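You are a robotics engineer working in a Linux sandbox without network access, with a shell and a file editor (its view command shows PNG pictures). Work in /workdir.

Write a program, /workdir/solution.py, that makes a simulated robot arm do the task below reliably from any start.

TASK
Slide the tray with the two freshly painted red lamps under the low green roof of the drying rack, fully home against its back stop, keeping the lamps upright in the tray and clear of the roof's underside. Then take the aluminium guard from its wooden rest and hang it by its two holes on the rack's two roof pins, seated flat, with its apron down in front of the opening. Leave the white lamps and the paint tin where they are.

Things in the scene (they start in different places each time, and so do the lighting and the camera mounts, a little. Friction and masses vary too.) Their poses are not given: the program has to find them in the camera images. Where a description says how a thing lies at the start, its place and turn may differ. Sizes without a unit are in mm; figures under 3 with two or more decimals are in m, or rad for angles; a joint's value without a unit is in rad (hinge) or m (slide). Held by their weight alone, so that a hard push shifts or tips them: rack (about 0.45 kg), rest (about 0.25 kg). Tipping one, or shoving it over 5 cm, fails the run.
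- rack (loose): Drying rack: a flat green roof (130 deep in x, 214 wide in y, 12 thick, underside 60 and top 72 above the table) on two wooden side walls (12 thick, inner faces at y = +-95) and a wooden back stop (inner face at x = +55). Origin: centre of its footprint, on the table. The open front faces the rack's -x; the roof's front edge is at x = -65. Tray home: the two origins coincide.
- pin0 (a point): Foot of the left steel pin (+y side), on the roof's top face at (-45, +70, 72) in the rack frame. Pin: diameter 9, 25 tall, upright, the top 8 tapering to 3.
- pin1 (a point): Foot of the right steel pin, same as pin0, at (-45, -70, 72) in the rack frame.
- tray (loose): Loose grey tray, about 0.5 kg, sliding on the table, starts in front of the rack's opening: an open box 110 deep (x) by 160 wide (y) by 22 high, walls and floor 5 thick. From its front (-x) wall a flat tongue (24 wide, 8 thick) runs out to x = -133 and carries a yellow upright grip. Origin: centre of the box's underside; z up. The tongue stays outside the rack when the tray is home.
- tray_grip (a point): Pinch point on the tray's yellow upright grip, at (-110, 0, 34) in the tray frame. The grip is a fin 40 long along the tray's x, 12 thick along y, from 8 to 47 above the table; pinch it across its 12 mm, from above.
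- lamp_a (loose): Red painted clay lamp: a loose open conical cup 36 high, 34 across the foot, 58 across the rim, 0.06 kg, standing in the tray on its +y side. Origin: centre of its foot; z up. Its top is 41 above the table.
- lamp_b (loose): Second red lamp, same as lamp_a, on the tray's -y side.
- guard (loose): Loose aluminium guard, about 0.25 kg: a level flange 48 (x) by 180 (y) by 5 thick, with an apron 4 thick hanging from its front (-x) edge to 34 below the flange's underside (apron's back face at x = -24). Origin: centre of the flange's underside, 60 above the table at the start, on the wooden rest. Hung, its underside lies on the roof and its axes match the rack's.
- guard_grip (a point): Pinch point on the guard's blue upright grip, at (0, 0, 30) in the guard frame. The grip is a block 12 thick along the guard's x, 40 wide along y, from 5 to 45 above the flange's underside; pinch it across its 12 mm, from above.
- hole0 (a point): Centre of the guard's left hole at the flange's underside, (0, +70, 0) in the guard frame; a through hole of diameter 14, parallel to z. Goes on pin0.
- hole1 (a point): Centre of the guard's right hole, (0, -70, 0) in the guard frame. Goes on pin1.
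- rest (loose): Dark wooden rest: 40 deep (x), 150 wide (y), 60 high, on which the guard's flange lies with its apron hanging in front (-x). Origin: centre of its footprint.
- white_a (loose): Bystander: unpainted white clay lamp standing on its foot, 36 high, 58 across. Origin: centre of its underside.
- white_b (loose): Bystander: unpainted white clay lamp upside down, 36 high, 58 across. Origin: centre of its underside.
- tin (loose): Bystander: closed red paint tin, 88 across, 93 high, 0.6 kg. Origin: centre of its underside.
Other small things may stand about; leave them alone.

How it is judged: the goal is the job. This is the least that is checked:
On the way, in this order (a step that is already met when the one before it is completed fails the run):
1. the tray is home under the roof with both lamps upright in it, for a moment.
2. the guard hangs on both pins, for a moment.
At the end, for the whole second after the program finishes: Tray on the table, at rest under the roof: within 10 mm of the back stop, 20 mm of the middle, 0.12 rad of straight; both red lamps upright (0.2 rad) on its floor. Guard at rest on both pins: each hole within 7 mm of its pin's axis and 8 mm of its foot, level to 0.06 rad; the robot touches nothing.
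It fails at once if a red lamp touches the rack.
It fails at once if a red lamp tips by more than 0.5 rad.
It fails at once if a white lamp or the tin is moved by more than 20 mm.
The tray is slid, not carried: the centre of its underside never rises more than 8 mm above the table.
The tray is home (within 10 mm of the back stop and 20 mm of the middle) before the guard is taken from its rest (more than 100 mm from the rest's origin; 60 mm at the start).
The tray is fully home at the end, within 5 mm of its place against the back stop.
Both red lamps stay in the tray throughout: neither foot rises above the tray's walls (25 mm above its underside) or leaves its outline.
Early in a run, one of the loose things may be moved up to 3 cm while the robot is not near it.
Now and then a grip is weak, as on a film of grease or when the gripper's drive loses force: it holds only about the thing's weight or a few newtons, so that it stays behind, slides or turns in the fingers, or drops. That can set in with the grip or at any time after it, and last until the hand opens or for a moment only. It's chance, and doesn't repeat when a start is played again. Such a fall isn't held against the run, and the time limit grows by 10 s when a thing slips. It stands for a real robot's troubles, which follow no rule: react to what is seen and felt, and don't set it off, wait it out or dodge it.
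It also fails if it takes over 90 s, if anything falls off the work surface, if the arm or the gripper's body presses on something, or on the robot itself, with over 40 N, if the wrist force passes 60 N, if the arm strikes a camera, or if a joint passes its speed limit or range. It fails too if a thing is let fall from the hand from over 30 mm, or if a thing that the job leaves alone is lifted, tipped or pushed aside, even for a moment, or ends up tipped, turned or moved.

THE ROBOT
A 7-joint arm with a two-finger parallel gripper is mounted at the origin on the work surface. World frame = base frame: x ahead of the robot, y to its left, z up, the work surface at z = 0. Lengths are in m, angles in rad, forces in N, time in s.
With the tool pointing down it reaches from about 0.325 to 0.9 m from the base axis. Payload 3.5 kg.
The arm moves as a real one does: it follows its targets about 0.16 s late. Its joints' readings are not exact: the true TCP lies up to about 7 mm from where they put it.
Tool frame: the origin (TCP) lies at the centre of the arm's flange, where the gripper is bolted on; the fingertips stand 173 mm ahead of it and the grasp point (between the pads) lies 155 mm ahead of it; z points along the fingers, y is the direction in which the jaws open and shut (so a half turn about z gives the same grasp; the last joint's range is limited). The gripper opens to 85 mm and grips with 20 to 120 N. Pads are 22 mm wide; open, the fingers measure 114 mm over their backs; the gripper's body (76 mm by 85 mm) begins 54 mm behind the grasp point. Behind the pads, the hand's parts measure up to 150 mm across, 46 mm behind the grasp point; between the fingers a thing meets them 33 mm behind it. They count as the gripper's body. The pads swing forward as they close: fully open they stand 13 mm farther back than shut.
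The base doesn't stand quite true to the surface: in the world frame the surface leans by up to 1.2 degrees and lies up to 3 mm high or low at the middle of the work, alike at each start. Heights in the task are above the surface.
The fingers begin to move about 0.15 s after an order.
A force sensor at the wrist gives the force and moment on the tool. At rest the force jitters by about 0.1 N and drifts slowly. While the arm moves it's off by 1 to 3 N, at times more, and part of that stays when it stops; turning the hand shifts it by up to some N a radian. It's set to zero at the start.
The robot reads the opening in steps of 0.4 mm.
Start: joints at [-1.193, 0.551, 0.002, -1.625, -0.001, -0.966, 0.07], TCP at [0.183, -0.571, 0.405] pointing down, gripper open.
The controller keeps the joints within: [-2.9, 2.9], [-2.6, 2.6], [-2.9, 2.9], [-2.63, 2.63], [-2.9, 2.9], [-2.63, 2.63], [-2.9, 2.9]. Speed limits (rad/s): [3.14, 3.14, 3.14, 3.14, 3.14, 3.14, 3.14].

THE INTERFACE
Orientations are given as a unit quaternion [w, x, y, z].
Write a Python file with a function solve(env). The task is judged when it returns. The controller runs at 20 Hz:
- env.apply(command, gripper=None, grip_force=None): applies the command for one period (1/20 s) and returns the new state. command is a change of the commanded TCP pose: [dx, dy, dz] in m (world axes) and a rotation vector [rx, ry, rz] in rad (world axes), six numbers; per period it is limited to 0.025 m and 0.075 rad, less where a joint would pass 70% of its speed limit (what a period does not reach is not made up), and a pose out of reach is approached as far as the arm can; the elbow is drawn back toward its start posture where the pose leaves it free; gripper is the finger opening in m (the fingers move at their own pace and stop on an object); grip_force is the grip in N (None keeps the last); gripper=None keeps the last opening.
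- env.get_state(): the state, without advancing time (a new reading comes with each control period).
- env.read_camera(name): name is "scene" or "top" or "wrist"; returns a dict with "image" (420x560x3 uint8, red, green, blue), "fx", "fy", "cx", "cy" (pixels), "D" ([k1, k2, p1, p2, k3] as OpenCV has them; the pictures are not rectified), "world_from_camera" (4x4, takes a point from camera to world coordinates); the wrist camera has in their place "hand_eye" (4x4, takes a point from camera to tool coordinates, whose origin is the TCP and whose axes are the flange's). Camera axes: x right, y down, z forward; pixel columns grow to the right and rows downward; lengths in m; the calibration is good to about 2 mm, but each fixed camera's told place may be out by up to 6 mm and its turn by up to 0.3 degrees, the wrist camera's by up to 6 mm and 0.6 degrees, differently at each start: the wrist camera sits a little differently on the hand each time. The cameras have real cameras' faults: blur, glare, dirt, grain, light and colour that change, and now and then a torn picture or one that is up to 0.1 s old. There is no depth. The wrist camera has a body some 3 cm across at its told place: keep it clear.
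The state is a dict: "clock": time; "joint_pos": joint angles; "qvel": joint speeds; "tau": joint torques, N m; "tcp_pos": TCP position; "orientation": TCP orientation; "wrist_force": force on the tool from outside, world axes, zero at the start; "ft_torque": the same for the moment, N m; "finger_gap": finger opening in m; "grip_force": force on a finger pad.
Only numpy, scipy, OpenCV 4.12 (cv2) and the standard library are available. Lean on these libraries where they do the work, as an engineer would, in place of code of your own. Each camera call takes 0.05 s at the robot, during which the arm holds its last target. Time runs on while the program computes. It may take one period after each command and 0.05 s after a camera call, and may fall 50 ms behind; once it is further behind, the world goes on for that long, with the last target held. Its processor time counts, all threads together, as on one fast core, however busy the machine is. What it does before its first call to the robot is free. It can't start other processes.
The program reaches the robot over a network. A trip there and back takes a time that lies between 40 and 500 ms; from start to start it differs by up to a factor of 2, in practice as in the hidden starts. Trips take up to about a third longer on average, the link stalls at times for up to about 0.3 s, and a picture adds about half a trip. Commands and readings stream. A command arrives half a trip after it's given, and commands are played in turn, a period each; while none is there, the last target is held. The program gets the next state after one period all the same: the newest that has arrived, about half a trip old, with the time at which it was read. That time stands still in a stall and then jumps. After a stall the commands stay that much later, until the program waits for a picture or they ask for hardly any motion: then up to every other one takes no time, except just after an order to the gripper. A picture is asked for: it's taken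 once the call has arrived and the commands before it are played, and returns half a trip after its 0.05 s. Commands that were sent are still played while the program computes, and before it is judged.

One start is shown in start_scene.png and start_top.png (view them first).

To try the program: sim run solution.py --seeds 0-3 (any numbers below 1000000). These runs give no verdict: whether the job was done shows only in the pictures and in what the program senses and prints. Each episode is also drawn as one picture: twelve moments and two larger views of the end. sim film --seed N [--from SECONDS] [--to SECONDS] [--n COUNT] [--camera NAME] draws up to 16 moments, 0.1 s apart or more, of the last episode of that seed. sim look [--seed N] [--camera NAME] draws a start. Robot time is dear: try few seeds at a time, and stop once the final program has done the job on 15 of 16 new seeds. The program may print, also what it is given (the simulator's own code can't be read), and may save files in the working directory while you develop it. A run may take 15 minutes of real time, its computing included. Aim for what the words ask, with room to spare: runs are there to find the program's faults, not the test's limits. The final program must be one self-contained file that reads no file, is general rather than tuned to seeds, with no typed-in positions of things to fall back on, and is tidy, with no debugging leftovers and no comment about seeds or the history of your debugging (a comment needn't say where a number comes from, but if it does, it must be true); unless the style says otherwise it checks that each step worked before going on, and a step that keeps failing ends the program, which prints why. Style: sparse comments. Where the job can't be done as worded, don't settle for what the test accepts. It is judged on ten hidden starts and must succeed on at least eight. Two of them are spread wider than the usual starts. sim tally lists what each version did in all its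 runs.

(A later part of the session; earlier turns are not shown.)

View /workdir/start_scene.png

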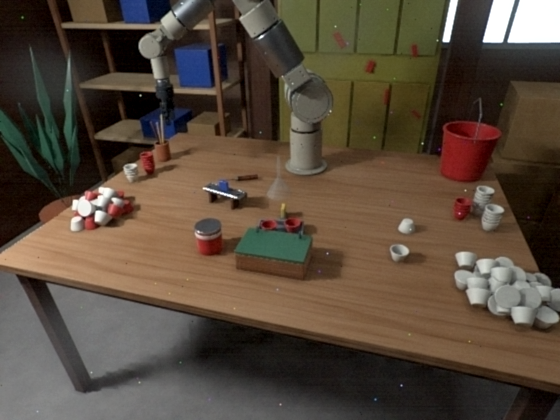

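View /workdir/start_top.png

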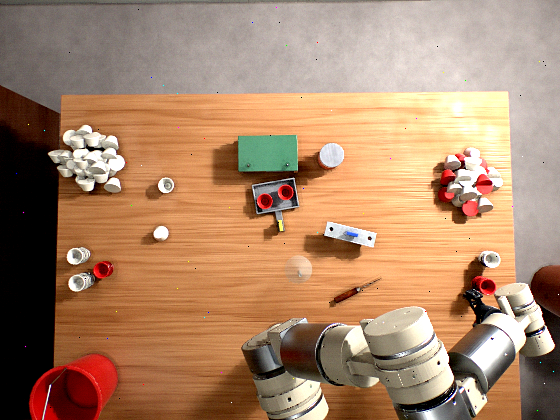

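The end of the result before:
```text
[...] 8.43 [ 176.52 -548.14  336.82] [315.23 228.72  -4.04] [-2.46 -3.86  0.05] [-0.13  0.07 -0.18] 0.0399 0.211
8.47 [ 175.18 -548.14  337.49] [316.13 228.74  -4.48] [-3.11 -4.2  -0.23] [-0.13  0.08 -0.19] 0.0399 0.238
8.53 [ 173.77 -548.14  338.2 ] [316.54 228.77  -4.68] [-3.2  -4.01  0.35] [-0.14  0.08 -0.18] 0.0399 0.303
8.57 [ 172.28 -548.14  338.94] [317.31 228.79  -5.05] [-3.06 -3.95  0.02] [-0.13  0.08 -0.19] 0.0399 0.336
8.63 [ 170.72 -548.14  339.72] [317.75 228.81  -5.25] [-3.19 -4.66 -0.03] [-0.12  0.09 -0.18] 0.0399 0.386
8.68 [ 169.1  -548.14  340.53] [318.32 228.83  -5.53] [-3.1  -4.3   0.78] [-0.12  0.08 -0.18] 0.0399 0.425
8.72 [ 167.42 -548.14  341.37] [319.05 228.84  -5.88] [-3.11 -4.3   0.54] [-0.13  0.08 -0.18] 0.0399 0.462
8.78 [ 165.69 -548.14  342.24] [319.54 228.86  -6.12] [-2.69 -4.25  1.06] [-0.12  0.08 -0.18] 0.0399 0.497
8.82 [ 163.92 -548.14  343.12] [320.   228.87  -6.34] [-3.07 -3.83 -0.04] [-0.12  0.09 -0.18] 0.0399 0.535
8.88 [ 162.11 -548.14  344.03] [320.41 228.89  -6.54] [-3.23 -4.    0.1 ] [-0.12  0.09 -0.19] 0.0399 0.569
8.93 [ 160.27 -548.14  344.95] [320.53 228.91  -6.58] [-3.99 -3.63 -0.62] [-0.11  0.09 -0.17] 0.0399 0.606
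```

```bash
cd /workdir; mkdir -p looks; for s in $(seq 10 39); do p=$(sim look --seed $s --camera top | sed 's/picture: //'); cp $p looks/top_$s.png; done; sim tally; python3 -c "
import cv2,numpy as np
I=[cv2.imread(f'looks/top_{i}.png')[95:305,130:440] for i in range(10,40)]
cv2.imwrite('m.png',np.vstack([np.hstack(I[i:i+6]) for i in range(0,30,6)]))"
```

View /workdir/m.png

```text
version 1, probe.py: 1 runs, on seeds 0; peak wrist force 0 N, highest fall 0 mm, largest shift of a thing to be left alone 0 mm
version 2, probe.py: 2 runs, on seeds 5-6; peak wrist force 2 N, highest fall 0 mm, largest shift of a thing to be left alone 0 mm
The program as it stands hasn't run.
```

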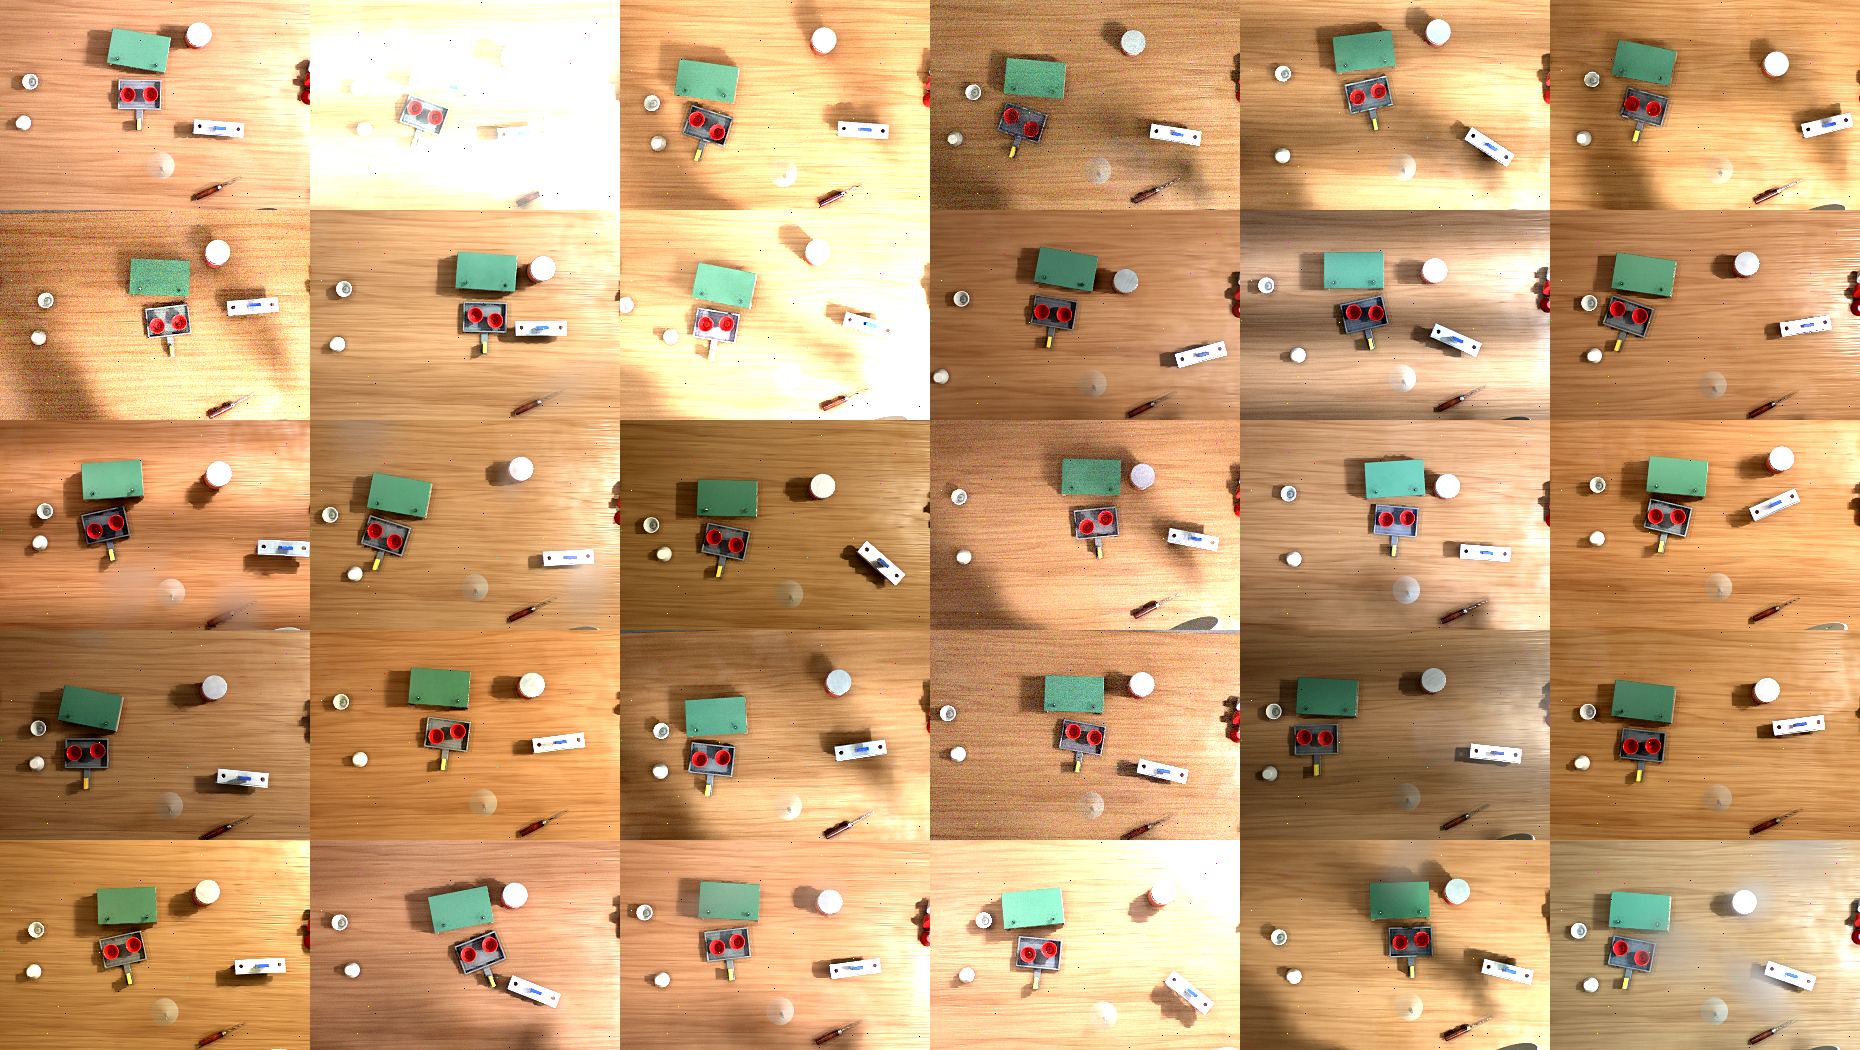

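```bash
cd /workdir; for s in 11 18 13 32 16 37; do for c in scene wrist; do p=$(sim look --seed $s --camera $c | sed 's/picture: //'); cp $p looks/${c}_$s.png; done; done; python3 -c "
import cv2,numpy as np,pickle
S=[11,18,13,32,16,37]
I=[cv2.imread(f'looks/{c}_{i}.png') for c in ('scene','wrist') for i in S]
cv2.imwrite('m.png',np.vstack([np.hstack(I[i:i+3]) for i in range(0,12,3)]))
sh,_=pickle.load(open('data/p_618_417.pkl','rb'))
c=sh[1]; cv2.imwrite('m0.png',cv2.resize(c['image'][120:280,180:380,::-1],None,fx=5,fy=5,interpolation=cv2.INTER_CUBIC))
T=c['world_from_camera']
for z in (0,.1,.15,.2):
  p=T[:3,:3].T@(np.array([.355,-.04,z])-T[:3,3]); print(z,(p[:2]/p[2]*c['fx']+[c['cx'],c['cy']]-[180,120])*5)
"
```

View /workdir/m.png

View /workdir/m0.png

```text
0 [520.52427143 378.72120991]
0.1 [522.60926456 266.90917871]
0.15 [523.712759   207.73202691]
0.2 [524.8601543  146.20060133]
```

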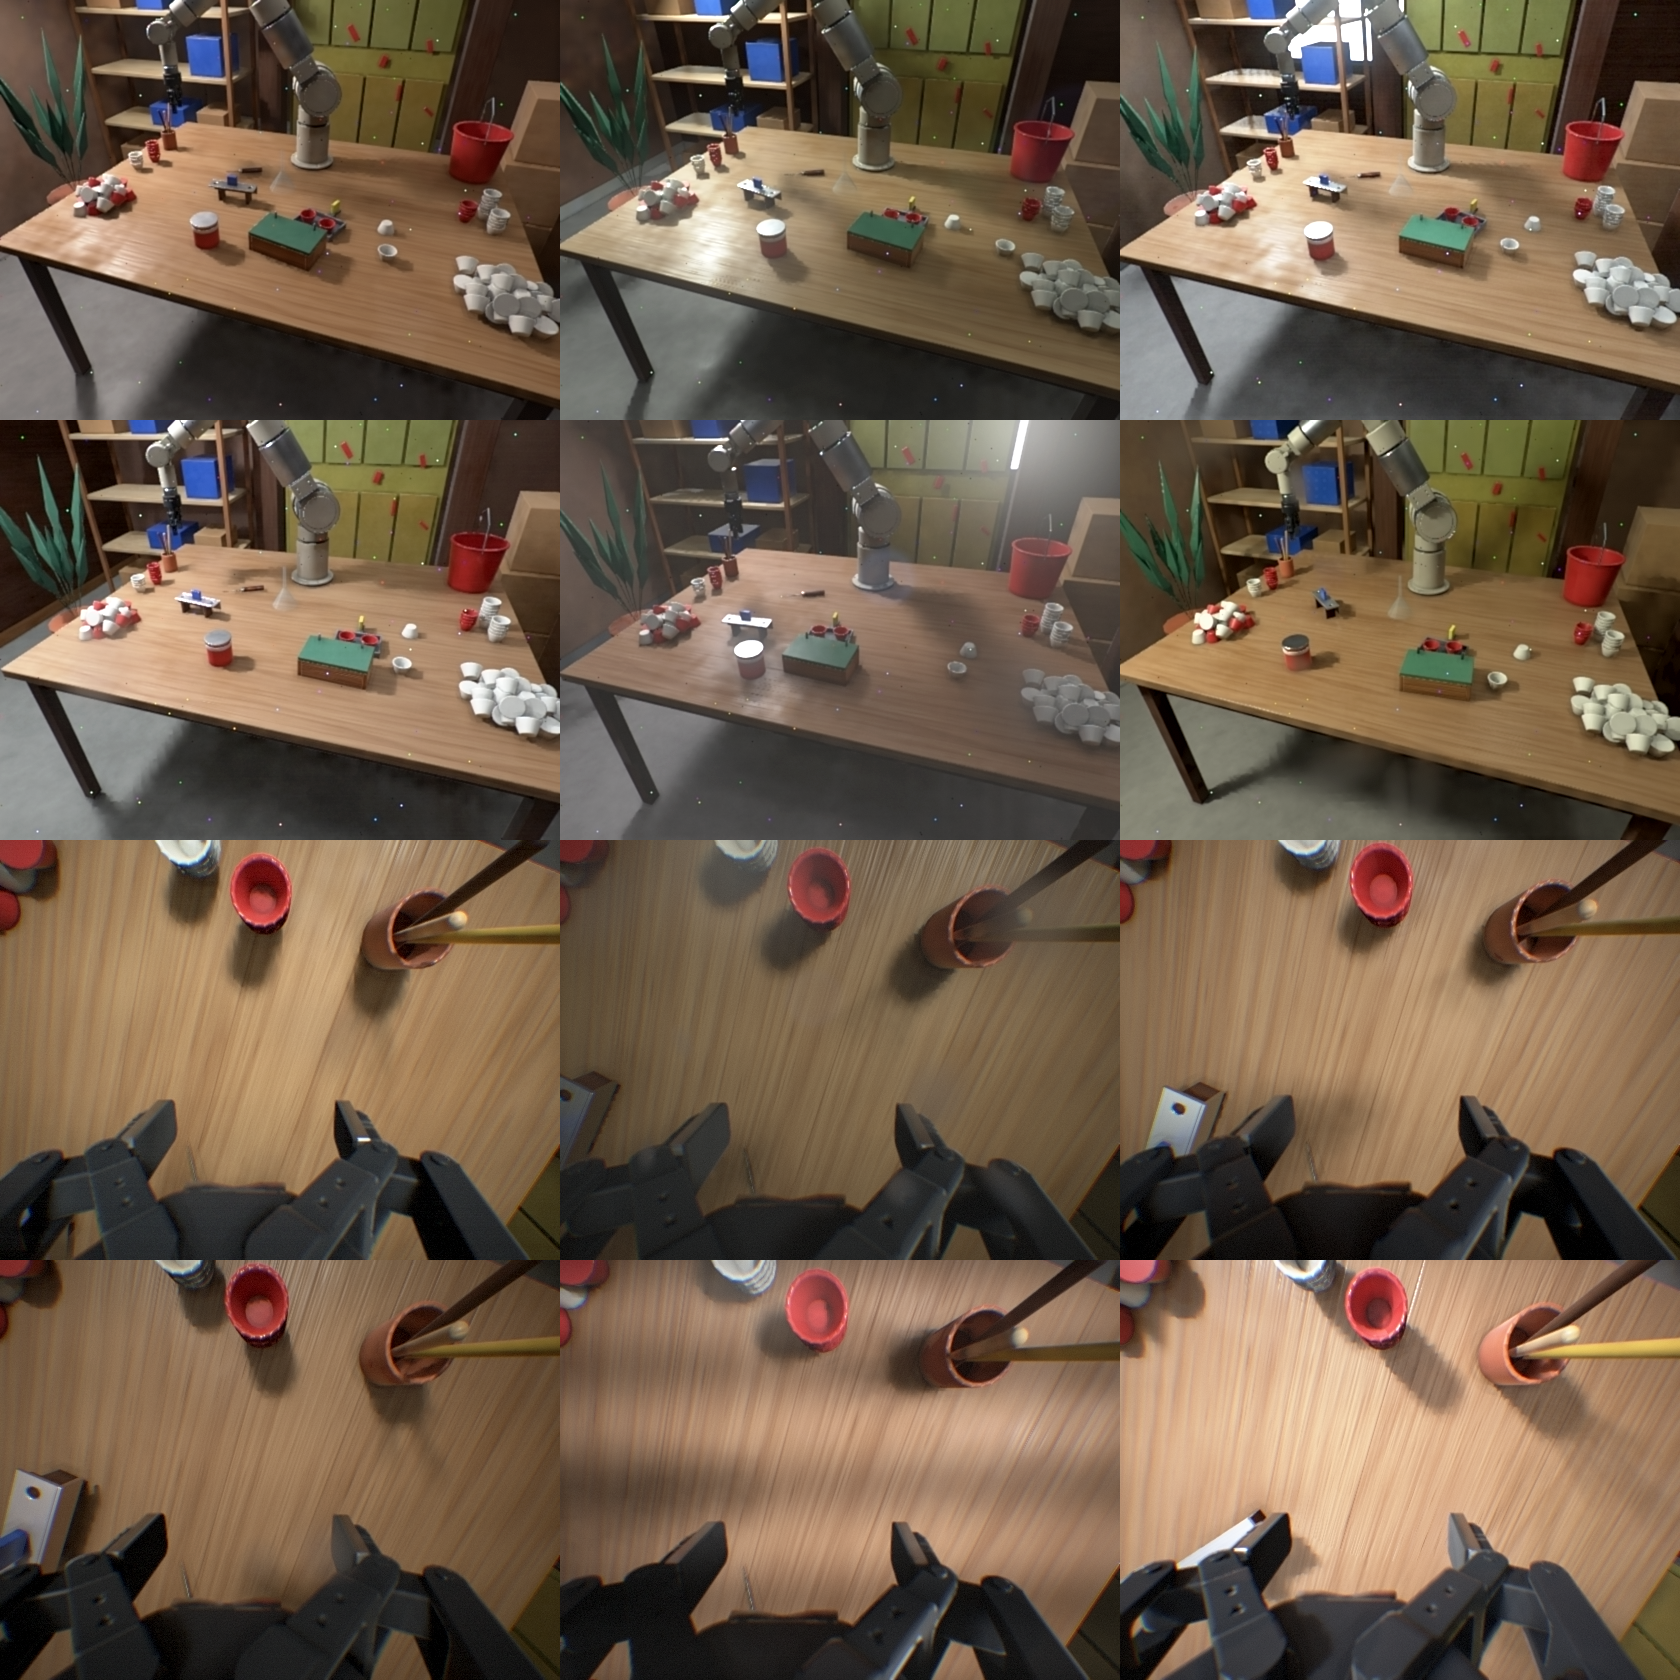

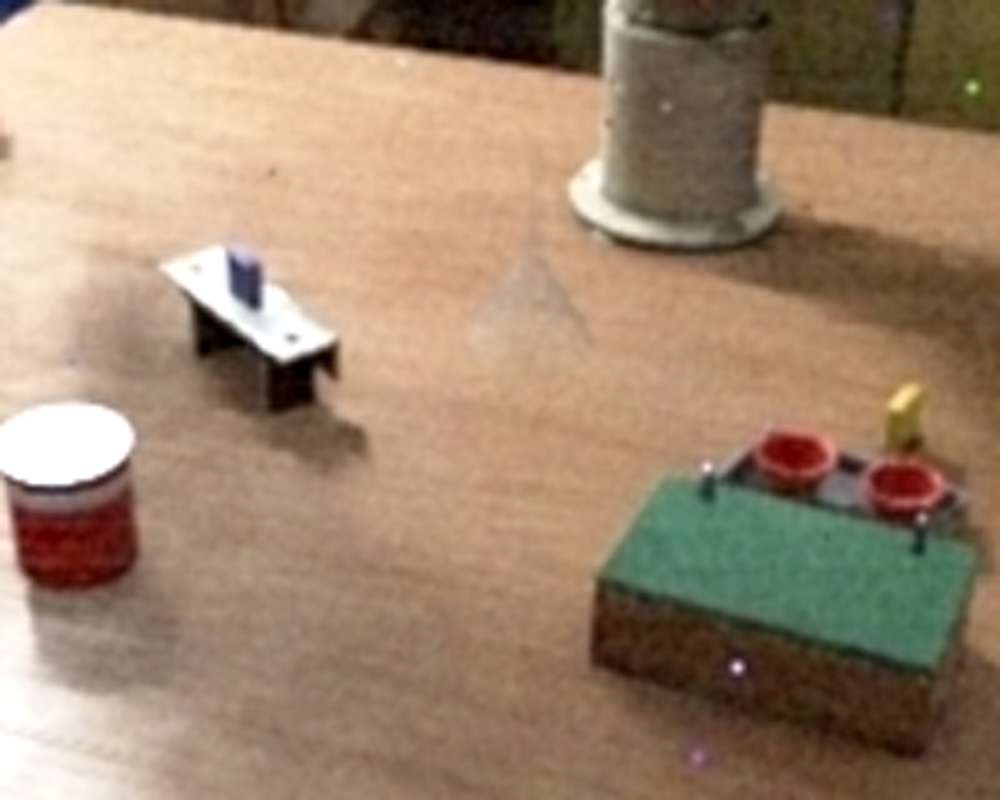

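```bash
cd /workdir; cat > vision.py <<'E'
"""Slide the tray of painted lamps into the drying rack, then hang the guard on the rack's pins."""
import itertools

import cv2
import numpy as np
from scipy.spatial.transform import Rotation

cv2.setNumThreads(1)
MM = 1e-3


# ---------------------------------------------------------------- poses

def pose(position=(0, 0, 0), rotvec=(0, 0, 0)):
    T = np.eye(4)
    T[:3, :3] = cv2.Rodrigues(np.array(rotvec, float))[0]
    T[:3, 3] = position
    return T


def offset(x=0.0, y=0.0, z=0.0, yaw=0.0):
    """A pose from millimetres and a turn about z."""
    return pose(np.array([x, y, z]) * MM, (0, 0, yaw))


def inv(T):
    return np.linalg.inv(T)


def transform(T, points):
    return points @ T[:3, :3].T + T[:3, 3]


def rotvec_of(T):
    return Rotation.from_matrix(T[:3, :3]).as_rotvec()


def yaw_of(T):
    return np.arctan2(T[1, 0], T[0, 0])


# ---------------------------------------------------------------- shapes

# Colours as (log G/R, log B/G), and how far from that a pixel may stray.
COLOURS = {"green": (0.45, -0.25, 0.6), "blue": (0.25, 0.6, 0.55), "yellow": (-0.08, -0.7, 0.45),
           "grey": (0.03, 0.03, 0.35)}


def corners(lo, hi):
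    return np.array(list(itertools.product(*zip(lo, hi))))


def crosses(eye, points, lo, hi, reach):
    """Which rays from the eye through the points meet the box, within `reach` times their length."""
    ray = points - eye + 1e-12
    a, b = (lo - eye) / ray, (hi - eye) / ray
    enter, leave = np.minimum(a, b).max(1), np.maximum(a, b).min(1)
    return (enter < leave) & (enter < reach) & (leave > 0)


class Shape:
    """Coloured boxes (in mm), with points sampled along their edges and round their holes."""

    def __init__(self, boxes, spacing=4.0, holes=()):
        self.boxes = [(colour, np.array(lo) * MM, np.array(hi) * MM) for colour, lo, hi in boxes]
        rows, axes = [], np.eye(3)
        for colour, lo, hi in self.boxes:
            for k, side_i, side_j in itertools.product(range(3), (-1, 1), (-1, 1)):
                i, j = (k + 1) % 3, (k + 2) % 3
                count = int((hi[k] - lo[k]) / (spacing * MM))
                for along in np.linspace(lo[k], hi[k], count + 2)[1:-1]:
                    p = np.empty(3)
                    p[k], p[i], p[j] = along, (hi if side_i > 0 else lo)[i], (hi if side_j > 0 else lo)[j]
                    rows.append((p, side_i * axes[i], side_j * axes[j], colour, False))
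        for (x, y, radius, thickness), angle in itertools.product(holes, np.arange(20) * np.pi / 10):
            out = np.array([np.cos(angle), np.sin(angle), 0])
            for z, face in ((thickness, axes[2]), (0, -axes[2])):
                rows.append(((np.array([x, y, z]) + radius * out) * MM, face, -out, "grey", True))
        self.points, self.face_a, self.face_b, self.colour, self.on_hole = map(np.array, zip(*rows))

    def outline(self, eye):
        """Indices of the edge points that bound a patch of colour when seen from the eye."""
        sight = eye - self.points
        keep = ((sight * self.face_a).sum(1) > 0) != ((sight * self.face_b).sum(1) > 0)
        beside = self.points + 1.0 * MM * (self.face_a + self.face_b)
        for colour, lo, hi in self.boxes:
            reach = np.where(self.colour == colour, np.inf, 0.99)
            keep &= self.on_hole | ~crosses(eye, beside, lo, hi, reach)
        return np.flatnonzero(keep)


RACK = Shape([("green", (-65, -107, 60), (65, 107, 72))])
TRAY = Shape([("grey", (-55, -80, 0), (55, 80, 22)), ("grey", (-133, -12, 0), (-55, 12, 8)),
              ("yellow", (-130, -6, 8), (-90, 6, 47))], spacing=3)
GUARD = Shape([("grey", (-28, -90, 0), (24, 90, 5)), ("grey", (-28, -90, -34), (-24, 90, 0)),
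               ("blue", (-6, -20, 5), (6, 20, 45))], spacing=3, holes=[(0, 70, 7, 5), (0, -70, 7, 5)])
OPEN_PADS = Shape([("grey", (-11, 42.5, 135), (11, 49.5, 160)),
                   ("grey", (-11, -49.5, 135), (11, -42.5, 160))], spacing=1.5)


def hand_boxes(gap):
    """Generous boxes round the gripper, in the tool frame: it hides what lies behind them."""
    half = gap / MM / 2
    boxes = [((-14, half - 2, 100), (14, half + 18, 176)), ((-14, -half - 18, 100), (14, 2 - half, 176)),
             ((-23, -90, 60), (23, 90, 134))]
    return [(None, np.array(lo) * MM, np.array(hi) * MM) for lo, hi in boxes]


# ---------------------------------------------------------------- vision

def chroma(rgb):
    return np.diff(np.log(rgb + 8), axis=-1)


class View:
    """One picture, with where it was taken from."""

    def __init__(self, shot, camera, hidden_by=()):
        self.rgb = cv2.GaussianBlur(shot["image"].astype(np.float32), (0, 0), 0.7)
        self.focal, self.centre = np.array([shot["fx"], shot["fy"]]), np.array([shot["cx"], shot["cy"]])
        self.distortion, self.camera, self.hidden_by = shot["D"], camera, list(hidden_by)

    def project(self, T, points):
        p = transform(inv(self.camera) @ T, points)
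        xy = p[:, :2] / np.maximum(p[:, 2:], 1e-3)
        r2 = np.minimum((xy ** 2).sum(1, keepdims=True), 4)
        k1, k2, _, _, k3 = self.distortion
        return xy * (1 + r2 * (k1 + r2 * (k2 + r2 * k3))) * self.focal + self.centre

    def sees(self, T, points, margin=0, also_hidden_by=()):
        pixels = self.project(T, points)
        seen = ((pixels > margin) & (pixels < np.array(self.rgb.shape[1::-1]) - 1 - margin)).all(1)
        for frame, boxes in [*self.hidden_by, *also_hidden_by]:
            local, eye = transform(inv(frame) @ T, points), transform(inv(frame), self.camera[:3, 3])
            for _, lo, hi in boxes:
                seen &= ~crosses(eye, local, lo, hi, 1)
        return seen

    def sample(self, pixels):
        return cv2.remap(self.rgb, pixels.astype(np.float32), None, cv2.INTER_LINEAR,
                         borderMode=cv2.BORDER_REPLICATE)


def search(views, shape, guess, radius, turn, cell=2.5 * MM):
    """Coarse pose and its score (about 1 at best): the shape's colour patches are matched against
    plan views, over shifts of `guess` up to `radius` and turns about the vertical up to `turn`."""
    size = max(np.linalg.norm(corners(lo, hi), axis=1).max() for _, lo, hi in shape.boxes)
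    border, pad, span = int(8 * MM / cell), int(size / cell) + 8, int(radius / cell)
    steps = int(turn * size / cell / 2.5)
    turned = [pose(rotvec=(0, 0, a)) @ pose(rotvec=rotvec_of(guess))
              for a in np.linspace(-turn, turn, 2 * steps + 1)]
    axis = np.arange(-pad - span, pad + span + 1) * cell
    grid = np.stack(np.meshgrid(axis, axis, [0.0]), -1).reshape(-1, 3)
    colours = {colour for colour, _, _ in shape.boxes}
    scores = np.zeros((len(turned), 2 * span + 1, 2 * span + 1), np.float32)
    for view, colour in itertools.product(views, colours):
        boxes = [corners(lo, hi) for c, lo, hi in shape.boxes if c == colour]
        height = transform(turned[0], boxes[0])[:, 2].mean()
        plane = pose(guess[:3, 3] + [0, 0, height])
        plan = view.sample(view.project(plane, grid).reshape(len(axis), len(axis), 2))
        *typical, spread = COLOURS[colour]
        likeness = np.clip(1.5 - 1.5 * np.linalg.norm(chroma(plan) - typical, axis=-1) / spread, 0, 1)
        likeness = (likeness * view.sees(plane, grid).reshape(likeness.shape)).astype(np.float32)
        sight = plane[:3, 3] - view.camera[:3, 3]
        for score, R in zip(scores, turned):
            inside = np.zeros((2 * pad + 1, 2 * pad + 1), np.uint8)
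            for box in boxes:
                p = transform(R, box)
                flat = (p[:, :2] - np.outer(p[:, 2] - height, sight[:2] / sight[2])) / cell + pad
                cv2.fillConvexPoly(inside, cv2.convexHull(np.int32(flat * 16)), 1, shift=4)
            ring = cv2.dilate(inside, None, iterations=border) - inside
            band = inside - cv2.erode(inside, None, iterations=2 * border)
            template = np.float32(band / band.sum() - ring / ring.sum())
            score += cv2.matchTemplate(likeness, template, cv2.TM_CCORR)
    k, row, column = np.unravel_index(scores.argmax(), scores.shape)
    found = pose(guess[:3, 3] + [(column - span) * cell, (row - span) * cell, 0]) @ turned[k]
    return found, scores.max() / len(colours)


def find_edges(view, shape, T, reach, hidden_by):
    """For each visible outline point: the point, its outward normal in the picture, the colour edge
    found within `reach` pixels along that normal, and whether that edge is a clear one."""
    index = shape.outline(transform(inv(T), view.camera[:3, 3]))
    index = index[view.sees(T, shape.points[index], 6, hidden_by)]
    if len(index) < 12:
        return None
    points, a, b = shape.points[index], shape.face_a[index], shape.face_b[index]
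    pixels = view.project(T, points)
    tangent = view.project(T, points + MM * np.cross(a, b)) - pixels
    tangent /= np.linalg.norm(tangent, axis=1, keepdims=True) + 1e-9
    normal = tangent[:, ::-1] * [1, -1]
    normal *= np.sign(((view.project(T, points + MM * (a + b)) - pixels) * normal).sum(1, keepdims=True))
    along = np.arange(-reach - 4, reach + 4.1, 0.5)
    line = pixels[:, None] + along[:, None] * normal[:, None]
    profile = sum(view.sample(line + side * tangent[:, None]) for side in (-1, 0, 1)) / 3

    hue, unlike = chroma(profile), np.empty(profile.shape[:2])
    for colour in set(shape.colour[index]):
        rows = shape.colour[index] == colour
        *typical, spread = COLOURS[colour]
        near = hue[rows][np.linalg.norm(hue[rows] - typical, axis=-1) < 0.6 * spread]
        own = np.median(near, axis=0) if len(near) else typical
        unlike[rows] = np.minimum(np.linalg.norm(hue[rows] - own, axis=-1) / spread, 1.2)
    rise = unlike[:, 12:-4] - unlike[:, 4:-12]
    at = (rise * (1 - 0.3 * (along[8:-8] / reach) ** 2)).argmax(1)
    rows = np.arange(len(index))
    clear = rise[rows, at] > 0.2

    # Hue picks the edge; the mixing of the colours on its two sides places it.
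    window = profile[rows[:, None], at[:, None] + np.arange(3, 14)]
    slope = np.maximum(np.einsum("nsc,nc->ns", np.diff(window, axis=1), window[:, -1] - window[:, 0]), 0) ** 2
    shift = along[at + 8] + slope @ np.arange(-2.25, 2.3, 0.5) / (slope.sum(1) + 1e-9)
    return points, normal, pixels + shift[:, None] * normal, clear


def fit(view, shape, start, sigma, hidden_by=(), reaches=(8, 5, 3, 2)):
    """Pose that lays the shape's outline on the picture's edges, and the share of the outline that
    agrees. `sigma` says how far it may be from `start`, along and about the shape's own axes."""
    def moved(x):
        return start @ pose(x[:3], x[3:])

    x, stiffness = np.zeros(6), np.diag(np.array(sigma, float) ** -2)
    for reach in reaches:
        edges = find_edges(view, shape, moved(x), reach, hidden_by)
        if edges is None:
            return start, 0.0
        points, normal, target, clear = edges

        def misfit(x):
            return ((view.project(moved(x), points) - target) * normal).sum(1)

        residual = misfit(x)
        jacobian = np.stack([(misfit(x + 1e-5 * e) - residual) / 1e-5 for e in np.eye(6)], 1)
        for scale in (0.6, 0.4, 0.25, 0.25):
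            weighted = jacobian.T * clear / (1 + (residual / (scale * reach)) ** 2) ** 2
            step = -np.linalg.solve(weighted @ jacobian + stiffness, weighted @ residual + stiffness @ x)
            x, residual = x + step, residual + jacobian @ step
    return moved(x), np.mean(clear & (np.abs(residual) < 1.2))


def place_camera(shot):
    """The wrist camera's true place on the hand, from where it sees the open pads."""
    view, best = View(shot, shot["hand_eye"]), (np.eye(4), 0.0)
    for x, y in itertools.product((-5, 0, 5), (-3, 3)):
        found = fit(view, OPEN_PADS, offset(x, y), [10 * MM] * 3 + [1e-5] * 3)
        best = max(best, found, key=lambda f: f[1])
    return inv(best[0]) @ shot["hand_eye"], best[1]
E
cat > dbg.py <<'E'
import cv2,numpy as np
def overlay(V,view,items,k=2):
    im=cv2.resize(view.rgb[...,::-1].clip(0,255).astype(np.uint8),None,fx=k,fy=k,interpolation=cv2.INTER_CUBIC)
    for shape,T,hid in items:
        e=V.find_edges(view,shape,T,2,hid)
        if e is None: continue
        p,n,t,c=e; px=view.project(T,p); r=((px-t)*n).sum(1)
        for a,ok in zip(px,c&(abs(r)<1.2)):
            cv2.circle(im,tuple(np.int32(((a+.5)*k-.5)*16)),20,(0,255,255) if ok else (255,0,255),-1,cv2.LINE_AA,4)
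    return im
def sheet(I,n,f):
    I=I+[np.zeros_like(I[0])]*(-len(I)%n)
    cv2.imwrite(f,np.vstack([np.hstack(I[i:i+n]) for i in range(0,len(I),n)]))
E
cat > t1.py <<'E'
import vision as V, pickle,glob,time
from vision import *
from dbg import *
np.set_printoptions(precision=1,suppress=True)
def tcp(s): return pose(s['tcp_pos'],Rotation.from_quat(s['orientation'],scalar_first=True).as_rotvec())
def pr(n,T,*q): print('  ',n,T[:3,3]*1e3,'n',T[:2,2]*1e3,'yaw %.3f'%yaw_of(T),np.round(q,2).tolist())
pads=[]
for k,f in enumerate(sorted(glob.glob('data/p_*'))):
    sh,_=pickle.load(open(f,'rb')); W=[c for c in sh if c['name']=='wrist']
    fixed=[View(c,c['world_from_camera']) for c in sh[:2]]
    t=time.process_time()
    rack,s=search(fixed,RACK,offset(600),.45,np.pi/2,5*MM); pr('rack',rack,s,time.process_time()-t)
    guard,s=search(fixed,GUARD,offset(550,0,60),.5,np.pi/2,4*MM); pr('guard',guard,s,time.process_time()-t)
    for c in (W[1],W[4],W[0]):
        he,q=place_camera(c); print((he-c['hand_eye'])[:3,3]*1e3,q)
        pads.append(overlay(V,View(c,he),[(OPEN_PADS,np.eye(4),())],4)[880:1280,480:1600])
    I=[]; tray=None
    for i,c in enumerate(W[1:]):
        H=tcp(c['state']); v=View(c,H@he,[(H,hand_boxes(c['state']['finger_gap']))]); it=[]
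        sig=[.02,.02,.01,.02,.02,.2]
        print(i)
        if i<3:
            t=time.process_time();g,s=search([v],GUARD,guard,.04,.4);t1=time.process_time(); g,q=fit(v,GUARD,g,sig); pr('guard',g,s,q,t1-t,time.process_time()-t1); it.append((GUARD,g,()))
        else:
            if i!=4:
                g,s=search([v],RACK,rack,.04,.2); g,q=fit(v,RACK,g,sig); pr('rack',g,s,q); it.append((RACK,g,()))
            g,s=search([v],TRAY,rack@offset(-160),.07,.6); g,q=fit(v,TRAY,g,sig); pr('tray',g,s,q); it.append((TRAY,g,()))
        I.append(overlay(V,v,it)[:680,200:900])
    sheet(I,3,f'm{k}.png')
sheet(pads,2,'m.png')
E
python3 t1.py
```

View /workdir/m.png

View /workdir/m1.png

```text
   rack [620. 225.   0.] n [0. 0.] yaw -0.087 [1.05, 0.13]
   guard [ 418. -244.   60.] n [0. 0.] yaw -0.628 [0.57, 0.7]
[-5.2 -1.4 -1.3] 0.4852941176470588
[-3.9 -2.  -0.9] 0.5147058823529411
[-4.  -2.2  0. ] 0.4852941176470588
0
   guard [ 413.5 -246.6   54.6] n [ 2.5 12.9] yaw -0.597 [0.7, 0.93, 0.04, 0.01]
1
   guard [ 413.9 -246.4   53.4] n [-5.8  7. ] yaw -0.597 [0.44, 0.9, 0.04, 0.01]
2
   guard [ 413.7 -246.6   55.9] n [ 2.2 -1.1] yaw -0.596 [0.83, 0.91, 0.04, 0.01]
3
   rack [622.3 217.2  -8.5] n [-3.2  1. ] yaw -0.096 [0.38, 0.92]
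   tray [455.9 223.6  -6.9] n [-3.2 11.2] yaw -0.299 [0.47, 0.9]
4
   tray [456.1 224.7  -7.3] n [-3.4  4.1] yaw -0.298 [0.55, 0.9]
5
   rack [620.5 218.6  -7.2] n [-1.5 -0.4] yaw -0.100 [0.5, 1.0]
   tray [452.5 226.3  -6. ] n [-1.8  4.7] yaw -0.300 [0.16, 0.88]
6
   rack [619.9 218.6  -8.6] n [-6.3 10.1] yaw -0.099 [0.61, 0.97]
   tray [455.6 225.2  -8. ] n [-31.8  25.5] yaw -0.293 [0.6, 0.77]
   rack [690.  85.   0.] n [0. 0.] yaw 0.000 [1.05, 0.11]
   guard [ 494. -316.   60.] n [0. 0.] yaw 0.105 [1.07, 0.69]
[-0.4 -2.1  5.6] 0.5
[ 0.2 -2.1  5.6] 0.5441176470588235
[-0.3 -2.   5.5] 0.5588235294117647
0
   guard [ 489.6 -318.5   58.4] n [17.7 -6.1] yaw 0.059 [0.67, 0.81, 0.04, 0.01]
1
   guard [ 490.3 -318.1   59.8] n [ 1.8 -4.6] yaw 0.058 [0.49, 0.71, 0.04, 0.01]
2
   guard [ 488.8 -315.8   58.5] n [14.8 17.5] yaw 0.058 [0.66, 0.74, 0.04, 0.01]
3
   rack [690.4  81.4  -6.1] n [-1.   0.2] yaw -0.059 [0.36, 0.95]
   tray [541.1 100.5  -4.8] n [-1.7  3. ] yaw -0.130 [0.61, 0.92]
4
   tray [541.9 101.3  -4.8] n [-9.   5.3] yaw -0.130 [0.61, 0.88]
5
   rack [690.3  81.8  -4.6] n [-2.7  2.5] yaw -0.057 [0.49, 1.0]
   tray [551.7 102.2  -6.7] n [1.  0.2] yaw -0.284 [0.12, 0.24]
6
   rack [690.2  80.   -5.8] n [-0.6  3.8] yaw -0.053 [0.65, 0.93]
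   tray [539.3  99.   -4.8] n [-27.   20.9] yaw -0.127 [0.56, 0.75]
```

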